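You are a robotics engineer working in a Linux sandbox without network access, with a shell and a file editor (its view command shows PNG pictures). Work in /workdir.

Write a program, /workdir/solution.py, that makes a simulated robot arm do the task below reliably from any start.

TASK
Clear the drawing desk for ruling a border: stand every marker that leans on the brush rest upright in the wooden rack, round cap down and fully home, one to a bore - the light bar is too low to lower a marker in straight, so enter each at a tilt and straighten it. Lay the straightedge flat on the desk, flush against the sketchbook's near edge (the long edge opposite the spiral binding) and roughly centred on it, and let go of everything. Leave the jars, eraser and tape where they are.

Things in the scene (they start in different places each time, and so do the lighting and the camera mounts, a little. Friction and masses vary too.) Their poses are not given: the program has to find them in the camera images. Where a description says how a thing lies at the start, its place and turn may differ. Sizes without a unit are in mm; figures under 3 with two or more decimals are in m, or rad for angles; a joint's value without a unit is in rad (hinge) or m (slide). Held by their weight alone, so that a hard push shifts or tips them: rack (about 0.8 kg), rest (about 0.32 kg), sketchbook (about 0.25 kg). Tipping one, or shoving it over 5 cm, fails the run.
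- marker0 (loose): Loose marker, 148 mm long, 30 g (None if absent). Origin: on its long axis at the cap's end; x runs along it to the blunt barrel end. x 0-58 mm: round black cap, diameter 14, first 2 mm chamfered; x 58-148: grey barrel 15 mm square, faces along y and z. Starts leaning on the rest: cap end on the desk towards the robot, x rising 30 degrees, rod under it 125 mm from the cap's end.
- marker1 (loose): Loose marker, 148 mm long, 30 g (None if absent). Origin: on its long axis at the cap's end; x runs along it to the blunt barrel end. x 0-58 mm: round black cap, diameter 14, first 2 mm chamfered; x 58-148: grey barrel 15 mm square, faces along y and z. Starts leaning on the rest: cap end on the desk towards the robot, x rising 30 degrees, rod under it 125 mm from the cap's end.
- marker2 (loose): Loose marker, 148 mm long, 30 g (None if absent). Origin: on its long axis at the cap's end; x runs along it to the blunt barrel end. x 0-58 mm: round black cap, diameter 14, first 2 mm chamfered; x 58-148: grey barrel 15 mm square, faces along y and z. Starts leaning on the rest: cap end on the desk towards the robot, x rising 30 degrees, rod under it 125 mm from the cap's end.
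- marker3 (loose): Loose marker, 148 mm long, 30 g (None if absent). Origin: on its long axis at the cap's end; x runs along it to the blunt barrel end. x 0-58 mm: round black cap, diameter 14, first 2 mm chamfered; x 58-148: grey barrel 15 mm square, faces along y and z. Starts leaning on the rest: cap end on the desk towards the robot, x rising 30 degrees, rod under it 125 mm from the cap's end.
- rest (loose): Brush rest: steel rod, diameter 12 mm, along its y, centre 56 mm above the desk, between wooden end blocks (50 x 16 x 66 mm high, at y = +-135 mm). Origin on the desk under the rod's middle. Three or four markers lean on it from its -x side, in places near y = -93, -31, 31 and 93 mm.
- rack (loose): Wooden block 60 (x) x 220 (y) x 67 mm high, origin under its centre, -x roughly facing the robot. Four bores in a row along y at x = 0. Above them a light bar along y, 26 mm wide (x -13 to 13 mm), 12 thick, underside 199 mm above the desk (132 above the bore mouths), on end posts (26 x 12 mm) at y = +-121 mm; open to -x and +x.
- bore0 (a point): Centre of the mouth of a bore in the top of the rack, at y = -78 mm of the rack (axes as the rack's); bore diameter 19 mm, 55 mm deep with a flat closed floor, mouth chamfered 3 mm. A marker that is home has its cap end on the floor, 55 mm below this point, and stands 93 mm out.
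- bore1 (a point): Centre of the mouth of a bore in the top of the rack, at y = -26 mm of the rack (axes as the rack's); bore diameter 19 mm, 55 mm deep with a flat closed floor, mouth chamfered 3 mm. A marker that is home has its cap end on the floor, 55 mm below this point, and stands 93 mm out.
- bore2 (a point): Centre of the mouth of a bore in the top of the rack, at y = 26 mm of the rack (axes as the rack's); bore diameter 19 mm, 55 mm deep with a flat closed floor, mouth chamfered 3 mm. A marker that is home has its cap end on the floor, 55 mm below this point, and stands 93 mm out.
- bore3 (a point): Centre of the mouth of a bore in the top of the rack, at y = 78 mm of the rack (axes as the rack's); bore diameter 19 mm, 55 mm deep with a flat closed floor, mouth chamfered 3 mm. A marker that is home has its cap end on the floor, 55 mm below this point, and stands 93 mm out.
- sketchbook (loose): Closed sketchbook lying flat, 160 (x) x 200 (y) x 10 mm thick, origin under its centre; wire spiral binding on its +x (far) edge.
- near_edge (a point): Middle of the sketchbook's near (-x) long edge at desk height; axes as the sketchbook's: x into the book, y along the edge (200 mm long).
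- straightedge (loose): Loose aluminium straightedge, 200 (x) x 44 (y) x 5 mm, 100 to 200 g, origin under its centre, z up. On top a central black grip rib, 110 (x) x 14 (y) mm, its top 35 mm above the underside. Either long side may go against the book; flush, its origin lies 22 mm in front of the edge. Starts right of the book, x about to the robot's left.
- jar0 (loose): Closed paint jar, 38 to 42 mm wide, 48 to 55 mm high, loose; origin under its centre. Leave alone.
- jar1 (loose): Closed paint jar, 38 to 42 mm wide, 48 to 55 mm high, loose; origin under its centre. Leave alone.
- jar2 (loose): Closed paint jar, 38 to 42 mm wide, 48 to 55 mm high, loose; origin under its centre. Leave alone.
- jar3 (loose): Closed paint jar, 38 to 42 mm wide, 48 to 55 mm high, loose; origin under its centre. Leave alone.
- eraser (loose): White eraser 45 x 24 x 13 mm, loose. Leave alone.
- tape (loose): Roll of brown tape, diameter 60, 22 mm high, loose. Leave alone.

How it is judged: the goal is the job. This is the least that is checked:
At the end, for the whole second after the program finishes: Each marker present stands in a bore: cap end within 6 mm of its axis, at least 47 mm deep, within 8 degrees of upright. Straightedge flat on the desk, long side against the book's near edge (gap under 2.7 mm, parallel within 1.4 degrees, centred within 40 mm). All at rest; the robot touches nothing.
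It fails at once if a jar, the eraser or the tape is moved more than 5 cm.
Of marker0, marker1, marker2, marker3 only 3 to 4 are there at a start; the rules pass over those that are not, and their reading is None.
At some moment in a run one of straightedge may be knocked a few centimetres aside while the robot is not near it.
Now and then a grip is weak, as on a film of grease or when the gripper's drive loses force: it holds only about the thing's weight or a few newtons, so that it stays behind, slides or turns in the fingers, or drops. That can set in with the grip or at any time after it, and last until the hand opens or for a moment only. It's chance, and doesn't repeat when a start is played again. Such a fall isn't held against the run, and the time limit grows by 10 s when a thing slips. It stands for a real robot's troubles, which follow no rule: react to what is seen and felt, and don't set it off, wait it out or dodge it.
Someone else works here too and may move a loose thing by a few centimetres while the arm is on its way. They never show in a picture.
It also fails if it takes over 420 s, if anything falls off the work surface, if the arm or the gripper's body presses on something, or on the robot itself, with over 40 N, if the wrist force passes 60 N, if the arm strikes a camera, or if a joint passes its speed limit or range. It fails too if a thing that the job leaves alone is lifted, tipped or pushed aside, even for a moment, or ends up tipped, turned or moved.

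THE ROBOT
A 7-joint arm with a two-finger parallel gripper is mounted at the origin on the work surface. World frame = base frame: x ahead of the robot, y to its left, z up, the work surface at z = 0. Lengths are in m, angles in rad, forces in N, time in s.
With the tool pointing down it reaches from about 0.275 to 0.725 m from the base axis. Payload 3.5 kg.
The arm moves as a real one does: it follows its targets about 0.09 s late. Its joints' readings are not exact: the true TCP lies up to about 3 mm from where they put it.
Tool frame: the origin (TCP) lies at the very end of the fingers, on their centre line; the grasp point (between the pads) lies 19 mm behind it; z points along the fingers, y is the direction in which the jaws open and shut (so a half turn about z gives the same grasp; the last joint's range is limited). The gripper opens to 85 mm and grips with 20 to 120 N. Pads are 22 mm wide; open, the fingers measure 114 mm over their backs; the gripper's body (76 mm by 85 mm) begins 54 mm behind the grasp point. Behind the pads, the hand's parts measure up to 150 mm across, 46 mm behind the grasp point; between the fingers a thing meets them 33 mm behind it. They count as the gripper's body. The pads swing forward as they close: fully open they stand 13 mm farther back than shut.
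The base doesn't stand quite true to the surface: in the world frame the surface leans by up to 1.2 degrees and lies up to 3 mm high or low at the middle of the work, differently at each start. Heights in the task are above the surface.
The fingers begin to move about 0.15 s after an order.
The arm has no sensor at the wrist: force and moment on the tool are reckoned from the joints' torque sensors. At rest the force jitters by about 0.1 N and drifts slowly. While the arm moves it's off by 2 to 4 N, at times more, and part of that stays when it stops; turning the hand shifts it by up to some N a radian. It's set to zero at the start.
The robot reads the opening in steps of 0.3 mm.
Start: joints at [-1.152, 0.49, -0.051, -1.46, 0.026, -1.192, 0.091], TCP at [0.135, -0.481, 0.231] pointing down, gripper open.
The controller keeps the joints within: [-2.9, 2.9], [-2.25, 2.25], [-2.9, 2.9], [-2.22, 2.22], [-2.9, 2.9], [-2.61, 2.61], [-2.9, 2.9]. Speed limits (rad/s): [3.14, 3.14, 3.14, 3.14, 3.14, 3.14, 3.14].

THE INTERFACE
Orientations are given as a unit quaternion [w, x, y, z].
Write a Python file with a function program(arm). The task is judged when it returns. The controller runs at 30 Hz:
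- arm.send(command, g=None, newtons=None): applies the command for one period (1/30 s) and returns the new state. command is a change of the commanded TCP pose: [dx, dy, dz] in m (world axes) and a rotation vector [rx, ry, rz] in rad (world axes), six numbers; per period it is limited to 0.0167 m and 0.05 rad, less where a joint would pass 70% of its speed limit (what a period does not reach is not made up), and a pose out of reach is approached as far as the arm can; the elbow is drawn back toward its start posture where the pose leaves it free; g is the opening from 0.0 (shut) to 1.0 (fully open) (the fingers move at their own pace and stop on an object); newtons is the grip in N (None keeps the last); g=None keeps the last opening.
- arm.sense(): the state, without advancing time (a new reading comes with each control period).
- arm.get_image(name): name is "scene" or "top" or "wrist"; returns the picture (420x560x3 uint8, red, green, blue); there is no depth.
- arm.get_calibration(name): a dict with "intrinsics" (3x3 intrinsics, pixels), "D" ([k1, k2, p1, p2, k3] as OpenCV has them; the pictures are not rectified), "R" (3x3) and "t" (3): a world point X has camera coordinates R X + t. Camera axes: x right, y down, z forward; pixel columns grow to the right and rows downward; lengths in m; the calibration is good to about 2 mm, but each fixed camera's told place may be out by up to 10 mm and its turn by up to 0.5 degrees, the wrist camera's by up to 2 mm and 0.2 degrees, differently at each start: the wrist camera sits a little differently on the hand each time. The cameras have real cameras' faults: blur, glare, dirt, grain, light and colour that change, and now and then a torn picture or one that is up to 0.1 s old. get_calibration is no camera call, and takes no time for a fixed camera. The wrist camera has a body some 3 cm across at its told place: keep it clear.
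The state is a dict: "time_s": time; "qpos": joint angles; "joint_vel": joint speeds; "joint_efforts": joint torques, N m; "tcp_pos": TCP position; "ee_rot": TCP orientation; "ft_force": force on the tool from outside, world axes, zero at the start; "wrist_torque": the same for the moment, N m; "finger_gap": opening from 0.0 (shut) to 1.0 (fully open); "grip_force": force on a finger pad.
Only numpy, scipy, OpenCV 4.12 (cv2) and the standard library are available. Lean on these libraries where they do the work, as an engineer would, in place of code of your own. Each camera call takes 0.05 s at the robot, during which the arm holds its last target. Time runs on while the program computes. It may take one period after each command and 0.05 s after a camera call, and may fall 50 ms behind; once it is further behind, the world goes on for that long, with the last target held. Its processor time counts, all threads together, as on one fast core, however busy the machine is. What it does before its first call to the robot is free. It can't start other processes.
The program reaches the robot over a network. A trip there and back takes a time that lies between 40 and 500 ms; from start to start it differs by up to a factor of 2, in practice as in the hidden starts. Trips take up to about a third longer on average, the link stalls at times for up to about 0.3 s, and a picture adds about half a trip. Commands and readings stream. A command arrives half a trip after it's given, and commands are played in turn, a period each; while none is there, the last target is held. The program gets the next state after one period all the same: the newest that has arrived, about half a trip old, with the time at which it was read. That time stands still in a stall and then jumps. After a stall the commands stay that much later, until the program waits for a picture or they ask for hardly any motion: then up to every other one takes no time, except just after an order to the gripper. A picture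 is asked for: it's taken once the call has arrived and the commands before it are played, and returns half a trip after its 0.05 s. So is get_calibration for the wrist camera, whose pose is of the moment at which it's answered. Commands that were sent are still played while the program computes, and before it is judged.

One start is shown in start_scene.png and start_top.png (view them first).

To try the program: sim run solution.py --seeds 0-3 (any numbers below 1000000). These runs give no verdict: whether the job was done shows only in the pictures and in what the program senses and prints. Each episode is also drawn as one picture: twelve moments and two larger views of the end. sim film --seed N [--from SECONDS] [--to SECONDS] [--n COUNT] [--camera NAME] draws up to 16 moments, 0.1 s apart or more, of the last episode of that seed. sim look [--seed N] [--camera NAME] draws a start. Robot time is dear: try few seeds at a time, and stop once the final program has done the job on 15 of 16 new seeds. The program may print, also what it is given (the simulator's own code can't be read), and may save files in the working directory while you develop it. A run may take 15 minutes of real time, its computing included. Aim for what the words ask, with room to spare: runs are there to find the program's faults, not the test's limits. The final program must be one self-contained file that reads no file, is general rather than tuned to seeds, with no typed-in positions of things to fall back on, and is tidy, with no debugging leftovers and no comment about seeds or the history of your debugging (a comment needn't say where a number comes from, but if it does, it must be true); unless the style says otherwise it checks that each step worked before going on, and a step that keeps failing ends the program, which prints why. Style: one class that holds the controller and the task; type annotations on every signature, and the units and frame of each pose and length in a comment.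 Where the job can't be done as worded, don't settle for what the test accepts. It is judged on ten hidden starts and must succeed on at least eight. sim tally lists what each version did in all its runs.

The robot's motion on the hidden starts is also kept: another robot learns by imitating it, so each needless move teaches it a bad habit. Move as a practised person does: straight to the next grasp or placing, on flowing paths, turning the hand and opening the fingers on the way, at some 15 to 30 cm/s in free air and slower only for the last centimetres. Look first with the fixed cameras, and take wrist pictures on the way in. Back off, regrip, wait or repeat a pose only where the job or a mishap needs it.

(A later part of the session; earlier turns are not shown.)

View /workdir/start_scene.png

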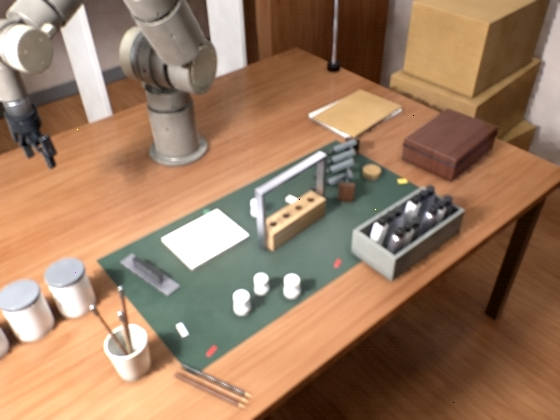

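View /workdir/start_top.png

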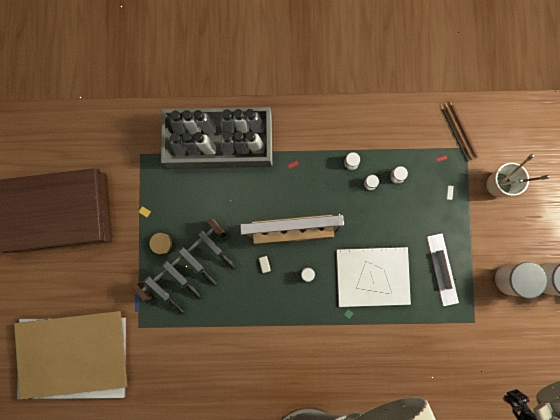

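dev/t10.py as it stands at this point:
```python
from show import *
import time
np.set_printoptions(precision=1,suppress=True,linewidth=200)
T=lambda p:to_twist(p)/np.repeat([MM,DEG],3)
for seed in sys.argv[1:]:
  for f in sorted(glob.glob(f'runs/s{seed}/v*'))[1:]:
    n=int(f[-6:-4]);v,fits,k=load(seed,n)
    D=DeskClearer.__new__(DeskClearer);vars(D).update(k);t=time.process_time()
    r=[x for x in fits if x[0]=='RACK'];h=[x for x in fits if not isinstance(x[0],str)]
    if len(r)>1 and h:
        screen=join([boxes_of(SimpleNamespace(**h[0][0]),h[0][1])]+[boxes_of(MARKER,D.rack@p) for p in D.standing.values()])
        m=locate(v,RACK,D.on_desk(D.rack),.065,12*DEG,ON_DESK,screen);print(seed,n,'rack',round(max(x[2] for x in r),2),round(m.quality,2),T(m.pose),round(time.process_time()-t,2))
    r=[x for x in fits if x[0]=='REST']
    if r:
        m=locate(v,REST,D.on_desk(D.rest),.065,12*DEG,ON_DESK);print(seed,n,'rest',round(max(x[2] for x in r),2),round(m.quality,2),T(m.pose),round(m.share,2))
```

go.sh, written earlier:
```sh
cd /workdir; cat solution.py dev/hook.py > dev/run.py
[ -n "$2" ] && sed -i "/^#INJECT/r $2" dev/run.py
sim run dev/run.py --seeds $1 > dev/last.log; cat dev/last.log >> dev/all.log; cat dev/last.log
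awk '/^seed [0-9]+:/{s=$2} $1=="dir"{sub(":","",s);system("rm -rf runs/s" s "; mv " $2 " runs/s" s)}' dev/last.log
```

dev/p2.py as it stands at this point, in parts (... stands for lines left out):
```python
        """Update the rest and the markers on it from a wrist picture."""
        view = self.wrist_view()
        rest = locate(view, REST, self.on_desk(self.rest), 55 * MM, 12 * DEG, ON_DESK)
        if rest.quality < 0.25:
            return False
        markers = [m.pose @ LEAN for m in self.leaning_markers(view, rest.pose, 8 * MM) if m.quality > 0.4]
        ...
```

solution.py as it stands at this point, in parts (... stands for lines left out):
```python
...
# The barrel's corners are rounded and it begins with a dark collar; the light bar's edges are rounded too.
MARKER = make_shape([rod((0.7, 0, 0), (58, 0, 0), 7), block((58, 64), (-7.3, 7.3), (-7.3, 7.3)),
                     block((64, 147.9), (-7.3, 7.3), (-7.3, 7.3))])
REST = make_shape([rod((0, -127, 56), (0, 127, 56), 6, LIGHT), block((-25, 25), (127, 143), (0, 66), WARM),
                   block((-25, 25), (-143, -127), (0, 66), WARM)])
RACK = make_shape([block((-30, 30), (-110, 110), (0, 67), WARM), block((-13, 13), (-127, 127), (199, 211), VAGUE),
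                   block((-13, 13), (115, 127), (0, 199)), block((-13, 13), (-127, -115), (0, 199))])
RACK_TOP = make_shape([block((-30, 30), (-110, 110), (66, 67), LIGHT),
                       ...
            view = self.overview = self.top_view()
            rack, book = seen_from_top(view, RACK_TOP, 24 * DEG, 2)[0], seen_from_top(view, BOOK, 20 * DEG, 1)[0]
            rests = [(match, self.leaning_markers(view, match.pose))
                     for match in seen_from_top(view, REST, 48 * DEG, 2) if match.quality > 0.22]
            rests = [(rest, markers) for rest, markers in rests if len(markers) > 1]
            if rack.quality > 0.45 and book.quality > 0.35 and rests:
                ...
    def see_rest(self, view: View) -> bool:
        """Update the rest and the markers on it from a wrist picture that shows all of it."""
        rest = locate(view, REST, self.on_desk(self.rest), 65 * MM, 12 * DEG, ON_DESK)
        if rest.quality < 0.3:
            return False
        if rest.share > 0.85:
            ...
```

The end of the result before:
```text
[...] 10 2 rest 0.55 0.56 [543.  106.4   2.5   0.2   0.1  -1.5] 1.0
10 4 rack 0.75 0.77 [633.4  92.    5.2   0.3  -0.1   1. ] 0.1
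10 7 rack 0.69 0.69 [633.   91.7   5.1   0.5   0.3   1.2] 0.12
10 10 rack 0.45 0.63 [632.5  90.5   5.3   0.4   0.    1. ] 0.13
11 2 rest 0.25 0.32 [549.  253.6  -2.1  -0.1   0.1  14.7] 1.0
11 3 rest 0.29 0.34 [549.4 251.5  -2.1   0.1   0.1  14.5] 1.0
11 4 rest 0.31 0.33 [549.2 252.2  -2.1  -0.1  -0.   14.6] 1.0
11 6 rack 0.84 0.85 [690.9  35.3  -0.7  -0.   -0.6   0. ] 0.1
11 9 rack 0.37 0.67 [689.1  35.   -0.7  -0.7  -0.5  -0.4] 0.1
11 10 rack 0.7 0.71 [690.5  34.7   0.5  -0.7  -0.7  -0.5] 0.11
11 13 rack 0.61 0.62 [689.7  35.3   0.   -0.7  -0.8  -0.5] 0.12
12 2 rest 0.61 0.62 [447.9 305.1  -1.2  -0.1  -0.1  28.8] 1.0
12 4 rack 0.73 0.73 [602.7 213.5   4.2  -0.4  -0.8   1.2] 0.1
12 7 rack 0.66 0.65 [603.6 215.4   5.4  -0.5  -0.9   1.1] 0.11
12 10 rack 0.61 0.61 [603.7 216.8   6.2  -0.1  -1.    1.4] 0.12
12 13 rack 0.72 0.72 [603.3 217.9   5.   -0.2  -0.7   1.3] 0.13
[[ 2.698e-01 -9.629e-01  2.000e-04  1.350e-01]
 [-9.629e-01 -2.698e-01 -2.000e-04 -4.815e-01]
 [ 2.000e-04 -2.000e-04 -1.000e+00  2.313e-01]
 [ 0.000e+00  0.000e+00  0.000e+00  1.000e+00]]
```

```bash
cd /workdir; python3 - <<'E'
exec(open('dev/ed.py').read())
between("REST = make_shape","RACK = make",'''REST_ENDS = [block((-25, 25), (127, 143), (0, 66), WARM), block((-25, 25), (-143, -127), (0, 66), WARM)]
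REST = make_shape([rod((0, -127, 56), (0, 127, 56), 6), *REST_ENDS])
REST_TOP = make_shape([rod((0, -127, 56), (0, 127, 56), 6, LIGHT), *REST_ENDS])
''')
rep("seen_from_top(view, REST,","seen_from_top(view, REST_TOP,")
rep("if rest.quality < 0.3:","if rest.quality < 0.25:")
save()
E
sed -i 's/BOOK=BOOK,/BOOK=BOOK,REST_TOP=REST_TOP,/' dev/hook.py
OMP_NUM_THREADS=1 OPENBLAS_NUM_THREADS=1 python3 dev/t10.py 9 10 11 12 | grep rest; bash dev/go.sh 2-7 | grep -v -E "leaning \[|grasp True|  dir|drawn"
```

```text
9 2 rest 0.55 0.52 [471.4 285.5  -0.5  -0.1   0.2  -4.5] 1.0
10 2 rest 0.55 0.5 [542.9 104.4   1.2   0.1   0.1  -1.5] 1.0
11 2 rest 0.25 0.42 [549.2 252.6  -4.   -0.1   0.   14.7] 1.0
11 3 rest 0.29 0.43 [549.7 250.4  -4.1  -0.   -0.   14.5] 1.0
11 4 rest 0.31 0.34 [549.2 252.2  -2.1  -0.1   0.   14.6] 1.0
12 2 rest 0.61 0.56 [447.9 305.1  -1.2  -0.1  -0.1  28.8] 1.0
seed 2: ran (60.71 s, 3.02 s of it while the program computed)
  peaks (forces smoothed over 0.04 s; joint_speed as a share of its limit): {'wrist_N': 12.48, 'joint_speed': 0.55}; upsets: ['rack was moved 19 mm at 8.1 s', 'straightedge knocked at 47.2 s']
  printed:
      11.8 v4 held  [-0.2  0.2  0.   0.  -0.3 -0. ] [0.63 0.63]
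      11.8 v4 rack True [ 14.9 -11.9   1.1   0.4  -0.8  -0.2] [ 0.66  0.47 -0.01]
      14.7 v5 held  [ 0.2 -0.  -0.1  0.  -0.1 -0. ] [0.67 0.67]
      14.7 v5 seated True [ 3.1  0.2  2.2  0.3 -0.4  0.4] 0.65
      21.5 v6 move True dF [ 2.9  3.2 15.5] gap 14.4
      22.3 v7 held  [0.9 0.1 0.1 0.  0.1 0. ] [0.61 0.6 ]
      22.3 v7 rack True [ 0.6  0.   1.1 -0.1  0.2  0.1] [0.63 0.49 0.63]
      25.3 v8 held  [ 0.  -0.  -0.1  0.  -0.1 -0.1] [0.63 0.63]
      25.3 v8 seated True [ 1.7  0.8  2.3  0.4 -0.5  0.1] 0.76
      32.9 v10 held  [ 0.7 -0.2  0.3  0.  -0.2  0.1] [0.58 0.57]
      32.9 v10 rack True [ 0.1  0.   1.   0.1  0.2 -0.3] [0.61 0.17 0.6 ]
      35.9 v11 held  [-0.1  0.1  0.1 -0.  -0.2 -0.1] [0.53 0.53]
      35.9 v11 seated True [ 1.1  1.3  0.1 -0.1 -0.4  0.2] 0.66
      43.2 v13 held  [ 0.   0.1  0.7 -0.   0.2  0.1] [0.48 0.48 0.08 0.47 0.43 0.05]
      43.2 v13 rack True [ 0.2  1.3 -0.6  0.2  0.   0.2] [0.66 0.29 0.66]
      46.4 v14 held  [-0.1  0.   0.3 -0.  -0.2  0. ] [0.57 0.57]
      46.4 v14 seated True [ 1.3  1.2  0.  -0.2  0.2 -0.1] 0.67
      54.9 v16 move True dF [ 3.7  4.5 15.9] gap 13.5
      55.6 v17 held  [ 0.6  0.3 -0.1  0.  -0.4 -0.1] [0.84 0.84]
      59.1 v18 flush True [ 0.4 -0.2  1.4  0.7] [0.82 0.55 0.46 0.74 0.63 0.94]
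      59.1 v18 DONE track [0.2 0.2 0.1] [0.4 0.4 0.5]
seed 3: ran (47.17 s, 3.28 s of it while the program computed)
  peaks (forces smoothed over 0.04 s; joint_speed as a share of its limit): {'wrist_N': 32.5, 'joint_speed': 0.57}; upsets: ['rack was moved 25 mm at 4.5 s']
  printed:
      11.3 v4 held  [-0.9  0.4 -0.1 -0.1 -0.6 -0.1] [0.48 0.48 0.48 0.39 0.55 0.52]
      11.3 v4 rack True [-9.5 16.4  2.8  0.4 -0.7 -0.3] [0.78 0.51 0.09]
      14.2 v5 held  [ 0.3  0.1 -0.2  0.  -0.  -0. ] [0.6  0.59]
      14.2 v5 seated True [ 0.6  0.7  1.2  0.1 -0.1  0.1] 0.76
      21.3 v7 held  [-0.5 -0.   0.  -0.1 -0.4 -0.1] [0.47 0.46 0.46 0.44 0.53 0.48]
      21.3 v7 rack True [-1.7  0.2  0.7 -0.2 -0.3 -0. ] [0.67 0.22 0.54]
      24.2 v8 held  [ 0.1 -0.1 -0.  -0.  -0.3 -0.1] [0.46 0.47 0.29 0.5  0.12 0.29]
      24.2 v8 seated True [ 1.   0.9  0.9  0.1 -0.5  0.1] 0.75
      30.7 v9 move True dF [ 2.1  3.  11.1] gap 14.4
      31.4 v10 held  [ 0.4 -0.2  0.3 -0.1 -0.3 -0. ] [0.48 0.46 0.42 0.51 0.1  0.55]
      31.4 v10 rack True [ 0.9  0.7  1.5 -0.1 -0.2 -0.2] [0.63 0.2  0.63]
      34.3 v11 held  [ 0.1  0.2  0.4 -0.  -0.4  0. ] [0.54 0.54]
      34.3 v11 seated True [ 0.6  0.6 -0.4 -0.2 -0.1 -0. ] 0.66
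       low margin lay_rule carries -0.31
      41.9 v13 move True dF [ 3.5  3.2 12.2] gap 13.2
      42.5 v14 held  [ 0.7 -0.  -0.6 -0.   0.  -0.1] [0.82 0.82]
      43.9 v14 move False dF [ 4.1  5.4 29.5] gap 13.2
      45.0 v14 move True dF [ 6.9  4.6 29.5] gap 31.9
      45.6 v15 flush True [ 0.8  0.8  0.9 -0.2] [0.86 0.64 0.35 0.97 0.57 0.97]
      45.6 v15 DONE track [ 0.1  0.2 -0.1] [0.4 0.4 0.8]
seed 4: ran (178.72 s, 13.44 s of it while the program computed)
  peaks (forces smoothed over 0.04 s; joint_speed as a share of its limit): {'wrist_N': 42.56, 'joint_speed': 0.56}
  printed:
       9.8 v3 move False dF [2.1 1.2 2.1] gap 14.7
    The grip has gone weak; taking hold again.
      14.7 v4 held  [-0.7  0.2  0.2 -0.  -0.5  0.1] [0.6  0.61]
      14.7 v4 rack True [-0.4 -4.6  1.3 -0.3  0.   0.3] [0.69 0.41 0.68]
      16.1 v4 move False dF [ 6.2  3.8 18.2] gap 14.4
      16.8 v5 resync [  3.252   0.697   6.42   -0.03  -17.233   1.419] [ 0.065  0.989 -0.11  -2.036 -0.045  1.077  0.1  ]
      16.8 v5 held SLIP [-9.7 -0.6  0.9  0.1  1.3  0.1] [0.29 0.38 0.66 0.65 0.64 0.41]
      16.8 v5 seated False [ 4.8 -3.4 -1.5 -0.2  1.5  0. ] 0.71
    A marker has not gone into its bore; backing out.
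      18.2 v5 move True dF [15.6  6.2 34. ] gap 14.4
      19.1 v6 resync [-3.235 -0.665 -6.306 -0.47  17.255 -1.451] [ 0.12   0.748 -0.171 -2.096 -0.129  0.645  0.19 ]
      19.1 v6 held SLIP [-17.3  -0.1   6.    0.1   1.    0.2] [0.33 0.33 0.57 0.54 0.51 0.65]
      19.1 v6 rack True [ 2.1 -0.5  2.6 -0.2 -0.4 -0.3] [0.64 0.61 0.64]
    Laying a marker down for a new grip.
      26.1 v7 stray (array([0.34 , 0.132, 0.009]), array([0.936, 0.353, 0.001])) [0.64 0.55 0.49 0.44 0.33 0.27]
      33.5 v8 held  [ 2.1  0.5  0.1 -0.1 -0.4 -0.1] [0.41 0.63]
      33.5 v8 rack True [ 0.   0.2 -1.1  0.   0.1  0.1] [0.73 0.65 0.75]
      36.6 v9 held  [-3.3  0.  -0.1  0.1  0.3  0. ] [0.4  0.66]
      36.6 v9 seated True [ 1.  -1.8  0.2  0.4  0.9  0.4] 0.71
      43.8 v10 move True dF [ 3.2  2.7 13.1] gap 14.4
      44.6 v11 held  [ 1.2  0.1 -0.1  0.  -0.  -0. ] [0.6 0.6]
      44.6 v11 rack True [-1.6 -1.5  0.2  0.2  0.4  0.1] [0.6  0.41 0.6 ]
      47.6 v12 held  [ 0.2 -0.1 -0.3 -0.  -0.4 -0.1] [0.61 0.61]
      47.6 v12 seated True [ 1.4  0.7  2.7  0.1 -0.4 -0. ] 0.61
      55.4 v14 held  [ 0.1 -0.1  0.2 -0.   0.1 -0.1] [0.59 0.51]
      55.4 v14 rack True [-0.6  0.3  0.5  0.4  0.2  0.1] [0.58 0.35 0.57]
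      57.0 v14 move False dF [ 6.9  2.6 16.7] gap 14.4
      57.9 v15 resync [  5.786  -0.986  12.776   3.347 -28.243  -2.842] [ 0.402  1.007 -0.233 -1.93   0.199  0.895  0.168]
      57.9 v15 held  [-1.7 -0.3 -0.4  0.1  0.3  0.1] [0.44 0.6 ]
      58.7 v16 held  [-2.3 -0.3 -0.5  0.1  0.1  0.1] [0.47 0.62]
      58.7 v16 seated False [-0.3  1.   1.3 -0.3 -0.5 -1.5] -0.0
    A marker has not gone into its bore; backing out.
      60.0 v16 move True dF [18.2  3.6 43.5] gap 14.4
      60.9 v17 resync [ -6.165   0.628 -13.303  -3.54   29.131   2.864] [ 0.421  0.773 -0.227 -2.015  0.198  0.535  0.096]
      60.9 v17 held SLIP [-18.9  -0.   10.4   0.1  -3.2   0.1] [0.21 0.42 0.11 0.65 0.07 0.57]
      60.9 v17 rack True [ 2.   0.5  1.3 -0.5 -0.3 -0.3] [0.59 0.29 0.61]
    Laying a marker down for a new grip.
      67.6 v18 stray (array([0.402, 0.161, 0.01 ]), array([ 0.939,  0.343, -0.001])) [0.64 0.54 0.5  0.41 0.29 0.29]
      71.7 v18 move False dF [1.5 1.  2.8] gap 14.7
    The grip has gone weak; taking hold again.
      77.6 v19 held  [-0.1  0.2 -0.3 -0.  -0.3 -0.2] [0.57 0.52]
      77.6 v19 rack True [-1.4 -0.8 -1.2 -0.   0.1  0.1] [0.55 0.41 0.55]
      79.0 v19 move False dF [ 5.1  2.1 13.2] gap 14.1
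      79.7 v20 resync [  1.937  -0.734   4.865   2.621 -12.852  -3.279] [ 0.368  0.981 -0.15  -2.013  0.25   1.009  0.082]
      79.7 v20 held SLIP [-15.7  -0.3   7.9   0.    2.7  -0.1] [0.29 0.41 0.6  0.56 0.55 0.69]
      79.7 v20 seated False [ 0.9  0.1  1.5  0.   0.9 -0.1] 0.45
    A marker has not gone into its bore; backing out.
      81.1 v20 move True dF [11.4  4.3 25.5] gap 14.1
      81.9 v21 resync [-2.028  0.888 -4.935 -2.065 12.9    4.343] [ 0.435  0.732 -0.23  -2.032  0.229  0.529  0.068]
      81.9 v21 held SLIP [-16.4  -1.9  -2.6   0.1   0.1   0.2] [0.23 0.22 0.64 0.64 0.54 0.64]
      81.9 v21 rack True [ 1.1  1.1  1.1  0.1 -0.  -0.1] [0.63 0.29 0.63]
    Laying a marker down for a new grip.
      88.5 v22 stray (array([0.389, 0.164, 0.011]), array([ 0.951,  0.31 , -0.001])) [0.62 0.48 0.42 0.4  0.37 0.27]
      95.9 v23 held  [-0.   0.4 -0.2 -0.1 -0.1 -0.2] [0.5  0.53]
      95.9 v23 rack True [-1.9 -1.3 -2.9  0.   0.3  0.1] [0.54 0.41 0.54]
      97.3 v23 move False dF [ 6.4  2.6 16. ] gap 14.1
      98.0 v24 resync [  1.656  -0.672   3.758   2.516 -11.779  -3.079] [ 0.362  0.983 -0.145 -2.013  0.246  1.009  0.082]
      98.0 v24 held SLIP [-18.7  -0.5   9.1   0.1   3.3  -0. ] [0.29 0.38 0.58 0.68 0.57 0.59]
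      98.0 v24 seated False [1.7 0.4 3.5 0.1 0.7 0.2] 0.46
    A marker has not gone into its bore; backing out.
      99.4 v24 move True dF [11.   3.6 24.2] gap 14.1
     100.2 v25 resync [-1.897  0.655 -4.163 -2.002 12.358  3.712] [ 0.432  0.728 -0.227 -2.033  0.227  0.527  0.067]
     100.2 v25 held SLIP [-19.8  -1.7   2.9   0.    4.   -0. ] [0.23 0.27 0.63 0.56 0.58 0.58]
     100.2 v25 rack True [ 1.8  1.4  2.6  0.1 -0.1 -0. ] [0.58 0.2  0.58]
    Laying a marker down for a new grip.
     106.6 v26 stray (array([0.396, 0.155, 0.011]), array([ 0.922,  0.387, -0.003])) [0.64 0.52 0.46 0.34 0.32 0.27]
     114.0 v27 held  [-0.3  0.2 -0.  -0.  -0.3 -0. ] [0.49 0.49 0.63 0.63 0.52 0.46]
     114.0 v27 rack True [-1.5 -0.9 -1.9  0.   0.1  0.1] [0.56 0.4  0.56]
     115.6 v27 move False dF [ 5.   2.7 17.2] gap 14.1
     116.3 v28 resync [  1.525  -0.757   3.349   2.638 -10.685  -3.445] [ 0.342  0.962 -0.124 -2.013  0.242  0.981  0.064]
     116.3 v28 held SLIP [-19.4  -0.5   8.2   0.1   2.8   0. ] [0.26 0.32 0.55 0.57 0.61 0.64]
     116.3 v28 seated False [ 2.7 -0.6  2.6  0.1  0.1  0.3] 0.4
    A marker has not gone into its bore; backing out.
     117.7 v28 move True dF [10.9  3.  22.8] gap 14.1
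     118.5 v29 held SLIP [-20.5  -1.8  -0.8   0.2  -0.1   0.2] [0.2  0.17 0.57 0.62 0.64 0.56]
     118.5 v29 rack True [ 1.8  1.   2.4 -0.2 -0.4 -0.1] [0.59 0.42 0.6 ]
    Laying a marker down for a new grip.
     125.1 v30 stray (array([0.396, 0.156, 0.012]), array([ 0.919,  0.394, -0.004])) [0.64 0.55 0.51 0.48 0.47 0.43]
     132.8 v31 held  [-0.4 -0.1  0.2  0.  -0.1  0.1] [0.51 0.52]
     132.8 v31 rack True [-2.2 -1.3 -3.   0.1  0.4  0. ] [0.56 0.36 0.53]
     134.2 v31 move False dF [ 5.4  1.9 14.6] gap 14.1
     135.0 v32 resync [ 1.262 -0.62   2.968  2.261 -9.723 -2.936] [ 0.349  0.976 -0.129 -2.018  0.244  1.009  0.073]
     135.0 v32 held SLIP [-21.2  -0.7   4.5   0.    0.5   0.1] [0.25 0.33 0.59 0.57 0.62 0.64]
     135.0 v32 seated False [1.6 0.2 3.6 0.1 0.9 0.1] 0.46
    A marker has not gone into its bore; backing out.
     136.3 v32 move True dF [10.1  3.3 21.5] gap 14.1
     137.2 v33 held SLIP [-20.1  -1.7   1.3   0.    2.9   0.1] [0.2  0.15 0.66 0.57 0.65 0.58]
     137.2 v33 rack True [ 2.2  1.3  2.8 -0.1 -0.4 -0. ] [0.63 0.21 0.62]
    Laying a marker down for a new grip.
     143.5 v34 stray (array([0.395, 0.158, 0.012]), array([ 0.931,  0.366, -0.004])) [0.62 0.54 0.45 0.31 0.28 0.25]
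     151.2 v35 held  [-0.6 -0.1  0.2  0.  -0.   0.1] [0.52 0.5 ]
     151.2 v35 rack True [-2.  -1.3 -2.6  0.1  0.4 -0. ] [0.6  0.4  0.61]
     152.6 v35 move False dF [ 5.7  3.  17.4] gap 14.1
     153.3 v36 resync [ 1.115 -0.463  2.653  2.033 -8.951 -2.377] [ 0.353  0.974 -0.135 -2.011  0.244  0.99   0.076]
     153.3 v36 held SLIP [-20.7  -0.2   9.2  -0.    2.5  -0.1] [0.25 0.39 0.62 0.58 0.48 0.65]
     153.3 v36 seated False [ 3.4 -0.   2.6 -0.3 -0.2 -0. ] 0.36
    A marker has not gone into its bore; backing out.
     154.6 v36 move True dF [ 9.6  4.1 21.3] gap 14.1
     155.5 v37 held SLIP [-21.2  -1.7   1.9   0.1   2.4   0. ] [0.25 0.25 0.65 0.55 0.63 0.64]
     155.5 v37 rack True [ 2.2  1.4  2.5 -0.1 -0.4  0. ] [0.58 0.28 0.61]
    Laying a marker down for a new grip.
     161.8 v38 stray (array([0.397, 0.158, 0.012]), array([ 0.933,  0.361, -0.005])) [0.61 0.51 0.47 0.4  0.35 0.29]
     169.2 v39 held  [-0.3  0.4 -0.3 -0.1 -0.1 -0.2] [0.52 0.55]
     169.2 v39 rack True [-2.4 -1.5 -2.6  0.   0.5 -0. ] [0.58 0.39 0.58]
     170.5 v39 move False dF [ 5.2  3.  14.8] gap 14.1
     171.2 v40 resync [  1.269  -0.585   3.21    1.65  -10.243  -2.448] [ 0.356  0.983 -0.134 -2.021  0.249  1.025  0.073]
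     171.2 v40 held SLIP [-18.3  -0.6   8.7   0.    3.6  -0. ] [0.25 0.33 0.62 0.57 0.69 0.59]
     171.2 v40 seated False [ 1.4  0.2  3.  -0.1  0.7 -0.1] 0.49
    A marker has not gone into its bore; backing out.
     172.5 v40 move True dF [11.2  3.4 25.1] gap 14.1
     173.4 v41 held SLIP [-11.5  -1.9  -5.7   0.1   1.5   0.1] [0.23 0.22 0.64 0.58 0.64 0.66]
     173.4 v41 rack True [ 2.   1.5  2.8  0.1 -0.2  0. ] [0.62 0.21 0.62]
    Laying a marker down for a new grip.
     177.0 v41 Stopped a marker could not be put home
seed 5: ran (81.63 s, 7.18 s of it while the program computed)
  peaks (forces smoothed over 0.04 s; joint_speed as a share of its limit): {'wrist_N': 44.19, 'joint_speed': 0.57}; upsets: ['straightedge knocked at 22.8 s']
  printed:
      11.9 v4 held  [-0.2 -0.1 -0.1 -0.  -0.6 -0. ] [0.51 0.51]
      11.9 v4 rack True [-1.3 -3.2  4.6  0.5 -0.3 -0. ] [0.58 0.73 0.49]
      14.9 v5 held  [ 0.4 -0.1  0.1  0.  -0.   0. ] [0.57 0.57]
      14.9 v5 seated True [ 1.3  0.2 -0.1  0.7  0.4  0.8] 0.7
      22.2 v7 held  [ 0.9 -0.7  0.1 -0.   0.   0. ] [0.51 0.5 ]
      22.2 v7 rack True [-0.1 -0.1 -0.4 -0.1  0.1 -0. ] [0.65 0.13 0.65]
      25.2 v8 held  [-0.  -0.1 -0.4 -0.  -0.5  0. ] [0.55 0.55]
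      25.2 v8 seated True [ 1.8  2.   2.2  0.9 -0.5  0.8] 0.64
      32.5 v10 held  [ 1.4 -0.3  0.3  0.   0.3  0. ] [0.4  0.53]
      32.5 v10 rack True [-0.5  0.1 -1.2  0.3  0.1  0.1] [0.6  0.26 0.59]
      35.6 v11 held  [ 0.6 -0.3 -0.1  0.  -0.3 -0. ] [0.56 0.56]
      35.6 v11 seated True [ 3.2  3.5  1.  -0.2 -0.4  0.2] 0.57
      43.2 v13 held  [-0.1 -0.6  0.1  0.1 -0.   0.1] [0.45 0.43 0.54 0.35 0.32 0.4 ]
      43.2 v13 rack True [ 0.3  1.   0.9  0.2 -0.1  0.1] [0.67 0.46 0.68]
      44.8 v13 move False dF [ 5.8  2.4 14.8] gap 14.4
      45.4 v14 resync [  3.908  -1.308  10.875   3.974 -24.229  -3.895] [ 0.713  1.098 -0.338 -2.025  0.4    1.027  0.3  ]
      45.4 v14 held  [-3.2 -0.4 -0.7  0.1  0.   0.1] [0.29 0.42 0.54 0.49 0.43 0.41]
      46.1 v15 held SLIP [-3.3 -0.6 -0.7  0.   3.2  0. ] [0.25 0.39 0.55 0.57 0.43 0.38]
      46.1 v15 seated False [ 3.9  2.1 -0.8  0.1  0.8 -0.3] 0.44
    A marker has not gone into its bore; backing out.
      47.6 v15 move True dF [18.2  6.1 44.3] gap 14.4
      48.3 v16 resync [ -4.164   1.052 -11.387  -3.849  25.085   4.034] [ 0.768  0.843 -0.391 -2.091  0.313  0.601  0.26 ]
      48.3 v16 held SLIP [  0.6  -3.4 -12.3   0.   -3.6   0. ] [0.34 0.34 0.48 0.48 0.43 0.53]
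      48.3 v16 rack True [ 1.5  0.9  0.8 -0.1 -0.3  0.2] [0.69 0.29 0.69]
    Laying a marker down for a new grip.
      48.3 v16 route 3 1.44
      48.3 v16 route 3 1.3
      48.3 v16 route 3 1.44
      48.3 v16 route 3 1.44
      48.3 v16 route 3 1.3
      48.3 v16 route 3 1.44
      48.3 v16 route 3 1.43
      48.3 v16 route 3 1.44
      48.3 v16 route 3 1.3
      48.3 v16 route 3 1.44
      57.8 v17 stray (array([0.393, 0.198, 0.01 ]), array([0.947, 0.322, 0.01 ])) [0.6  0.44 0.37 0.36 0.34 0.26]
      65.1 v18 held  [-0.5  1.1  0.1 -0.1 -0.2 -0.1] [0.49 0.49 0.58 0.58 0.59 0.35]
      65.1 v18 rack True [-2.3 -1.5 -2.   0.1  0.2  0. ] [0.69 0.27 0.69]
      68.1 v19 held  [-0.4 -0.1 -0.1 -0.  -0.   0. ] [0.54 0.54]
      68.1 v19 seated True [ 3.2  2.4 -0.7 -0.2  0.4 -0.4] 0.61
      76.3 v21 move True dF [ 3.   3.6 12.9] gap 13.5
      77.0 v22 held  [ 1.8  0.  -0.9 -0.   0.7 -0.1] [0.79 0.79]
      80.0 v23 flush True [-0.3 -0.1  0.2  0.7] [0.87 0.55 0.42 0.97 0.59 0.97]
      80.0 v23 DONE track [0.2 0.2 0.1] [1.3 0.6 3.5]
seed 6: ran (83.96 s, 6.28 s of it while the program computed)
  peaks (forces smoothed over 0.04 s; joint_speed as a share of its limit): {'wrist_N': 44.23, 'joint_speed': 0.59}; upsets: ['straightedge knocked at 8.6 s']
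  printed:
       8.3 v3 route 2 1.53
      10.5 v3 move False dF [0.5 1.  0.8] gap 15.0
    The grip has gone weak; taking hold again.
      16.4 v4 held  [ 1.5 -1.4 -0.2  0.1 -0.2  0.1] [0.36 0.44 0.54 0.56 0.39 0.53]
      16.4 v4 rack True [-2.  -3.2 -0.3 -0.   0.  -0.6] [0.81 0.59 0.79]
      19.6 v5 held  [ 0.  -0.  -0.1  0.  -0.1  0. ] [0.45 0.45 0.52 0.39 0.54 0.38]
      19.6 v5 seated True [-0.2 -0.7  1.  -0.5 -0.2 -0.2] 0.78
      20.1 v5 route 2 3.97
      23.8 v6 route 2 2.48
      26.6 v6 move False dF [2.4 2.  3.9] gap 0.3
    A marker has slipped out of the fingers.
      28.2 v7 route 2 2.48
      33.5 v8 held  [-0.7 -0.4 -0.1  0.  -0.1  0. ] [0.32 0.33 0.41 0.41 0.05 0.43]
      33.5 v8 rack True [-4.2  3.3  6.8 -0.   0.3  0. ] [0.71 0.57 0.56]
      35.3 v8 move False dF [ 6.7  2.5 16.3] gap 14.4
      36.1 v9 resync [  3.19   -1.872   9.918   1.218 -23.63   -3.916] [ 0.791  1.196 -0.533 -2.063  0.577  0.848  0.527]
      36.1 v9 held SLIP [-15.2   0.8  10.5  -0.   -1.1   0. ] [0.26 0.31 0.52 0.5  0.46 0.46]
      36.9 v10 held SLIP [-13.8   1.3  12.5  -0.1   0.4  -0.2] [0.25 0.25 0.56 0.44 0.37 0.34]
      36.9 v10 seated False [ 3.9  0.6  0.5  0.3 -0.4  0.3] 0.33
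    A marker has not gone into its bore; backing out.
      38.4 v10 move True dF [19.   5.4 43. ] gap 14.4
      39.2 v11 resync [ -3.381   1.617 -10.117  -0.7    24.408   3.633] [ 0.868  1.002 -0.606 -2.107  0.556  0.512  0.394]
      39.2 v11 held  [-3.4 -1.1 -0.1 -0.1  0.2 -0.1] [0.21 0.39 0.48 0.31 0.44 0.49]
      39.2 v11 rack True [ 1.4  1.9  0.6  0.1 -0.   0.1] [0.72 0.58 0.39]
      41.8 v11 move True dF [ 7.4  5.6 14.3] gap 14.4
      42.4 v12 held SLIP [-14.1   2.3  12.    0.2  -5.3   0.3] [0.18 0.28 0.59 0.45 0.34 0.46]
      42.4 v12 seated True [-0.9 -0.8  0.1  0.3 -0.2  0.3] 0.54
      42.8 v12 route 2 2.69
      46.4 v13 route 2 2.48
      51.8 v14 held SLIP [ 2.6  2.2  8.2 -0.   2.1 -0.1] [0.2  0.45 0.59 0.56 0.6  0.35]
      51.8 v14 rack True [ 0.1  0.5 -0.6  0.1  0.1  0. ] [0.61 0.49 0.61]
    Laying a marker down for a new grip.
      59.4 v15 stray (array([0.416, 0.087, 0.013]), array([ 0.466,  0.885, -0.008])) [0.63 0.61 0.47 0.43 0.3  0.29]
      67.3 v16 held  [ 1.4  1.9  0.2 -0.  -0.1  0. ] [0.32 0.47 0.48 0.4  0.46 0.38]
      67.3 v16 rack True [-0.1 -0.9  0.4 -0.  -0.   0.1] [0.6  0.47 0.6 ]
      70.7 v17 held  [ 0.1 -0.1  0.1 -0.1 -0.1 -0. ] [0.6  0.58]
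      70.7 v17 seated True [-0.3  0.9 -0.1 -0.5  0.1 -0.3] 0.55
      78.4 v19 move True dF [ 3.6  4.4 11.1] gap 13.2
      79.2 v20 held  [ 1.3  0.4 -0.2 -0.1  0.  -0. ] [0.86 0.86]
      82.3 v21 flush True [ 0.2  0.  -0.2  0.8] [0.89 0.6  0.59 0.95 0.61 0.95]
      82.3 v21 DONE track [0.2 0.2 0.1] [1.1 0.8 3.3]
seed 7: stopped at 61.48 s: the force at the wrist passed 60 N (61.48 s, 10.19 s of it while the program computed)
  peaks (forces smoothed over 0.04 s; joint_speed as a share of its limit): {'wrist_N': 68.22, 'joint_speed': 0.56}; upsets: ['straightedge knocked at 13.7 s']
  printed:
      11.7 v4 held  [0.6 0.7 0.6 0.  0.1 0.1] [0.57 0.65]
      11.7 v4 rack True [ 2.5 -1.3 -3.1 -0.1  0.4 -0.1] [0.51 0.5  0.51]
      12.9 v4 move False dF [ 7.1  3.6 15.9] gap 14.4
      13.3 v5 resync [  4.138   0.759  10.292   1.957 -24.833   1.687] [ 0.208  1.039 -0.137 -2.097  0.063  1.246  0.125]
      13.3 v5 held SLIP [-4.4  0.1  6.1 -0.   8.2 -0.2] [0.32 0.41 0.56 0.67 0.67 0.26]
      13.3 v5 seated False [ 4.5  0.8  0.1 -0.4 -0.  -1.2] 0.56
    A marker has not gone into its bore; backing out.
      14.6 v5 move True dF [16.6  6.3 44.7] gap 14.4
      15.2 v6 resync [ -4.634  -0.895 -11.913  -3.173  27.268  -1.326] [ 0.283  0.774 -0.238 -2.141 -0.061  0.69   0.224]
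      15.2 v6 held SLIP [-15.5   0.6   7.6   0.1  -2.7   0.1] [0.41 0.4  0.68 0.59 0.54 0.48]
      15.2 v6 rack True [ 3.3  1.1  0.7  0.9 -0.2  0.6] [0.58 0.49 0.56]
    Laying a marker down for a new grip.
      22.3 v7 stray (array([0.332, 0.138, 0.018]), array([ 0.957,  0.291, -0.002])) [0.52 0.47 0.47 0.41 0.39 0.35]
      30.1 v8 held SLIP [ -5.2  -1.  -16.2   0.   -0.7  -0. ] [0.18 0.13 0.43 0.52 0.51 0.41]
      30.1 v8 rack True [-1.7 -1.1  0.8 -0.1  0.3 -0.3] [0.64 0.51 0.65]
    Laying a marker down for a new grip.
      30.1 v8 route 1 0.81
      36.5 v9 stray (array([0.325, 0.126, 0.008]), array([ 0.935,  0.355, -0.002])) [0.59 0.5  0.43 0.33 0.3  0.29]
      43.4 v10 held  [ 3.   1.1  0.   0.  -0.1  0.1] [0.47 0.58]
      43.4 v10 rack True [ 0.6  0.1 -0.6  0.1  0.  -0. ] [0.62 0.52 0.62]
      46.2 v11 resync [  2.23   -2.211   4.908  -2.489 -10.435  -2.014] [ 0.195  0.969 -0.164 -2.017 -0.027  0.882  0.178]
      46.2 v11 held SLIP [ 0.7 -0.2 -3.1  0.   6.9 -0. ] [0.34 0.37 0.65 0.64 0.48 0.5 ]
      46.8 v12 held SLIP [ 1.  -0.5 -4.   0.   7.6 -0. ] [0.32 0.34 0.64 0.64 0.49 0.49]
      46.8 v12 seated False [ 1.8  1.9  0.6  0.1 -0.4 -0. ] 0.3
    A marker has not gone into its bore; backing out.
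      48.6 v12 move True dF [12.2 12.7 24.7] gap 14.1
      49.2 v13 resync [-2.308  2.755 -4.17   5.013  8.874  2.209] [ 0.471  0.771 -0.299 -2.007  0.429  0.507  0.04 ]
      49.2 v13 held  [-0.   0.7 -0.2  0.  -0.2  0. ] [0.36 0.35 0.32 0.48 0.48 0.08]
      49.2 v13 rack False [ 0.  0. -0.  0.  0.  0.] [0.11 0.08 0.02]
      49.9 v14 held  [2.  0.9 0.4 0.  0.2 0. ] [0.37 0.38 0.3  0.49 0.44 0.5 ]
      49.9 v14 rack False [ 0.  0. -0.  0.  0.  0.] [0.06 0.08 0.01]
      50.8 v15 held  [-0.1  0.8 -0.1  0.  -0.2  0. ] [0.35 0.33 0.32 0.41 0.43 0.23]
      50.8 v15 rack False [ 0.  0. -0.  0.  0.  0.] [ 0.11  0.1  -0.01]
      51.5 v16 held  [-0.1  0.9 -0.   0.  -0.   0. ] [0.35 0.33 0.33 0.27 0.37 0.49]
      51.5 v16 rack False [ 0.  0. -0.  0.  0.  0.] [0.08 0.11 0.01]
    Laying a marker down for a new grip.
      53.4 v16 move False dF [3.9 5.5 7.2] gap 0.0
      55.4 v17 stray (array([0.618, 0.136, 0.005]), array([-0.681, -0.593,  0.43 ])) [0.49 0.44 0.4  0.39 0.38 0.37]
6 run
```

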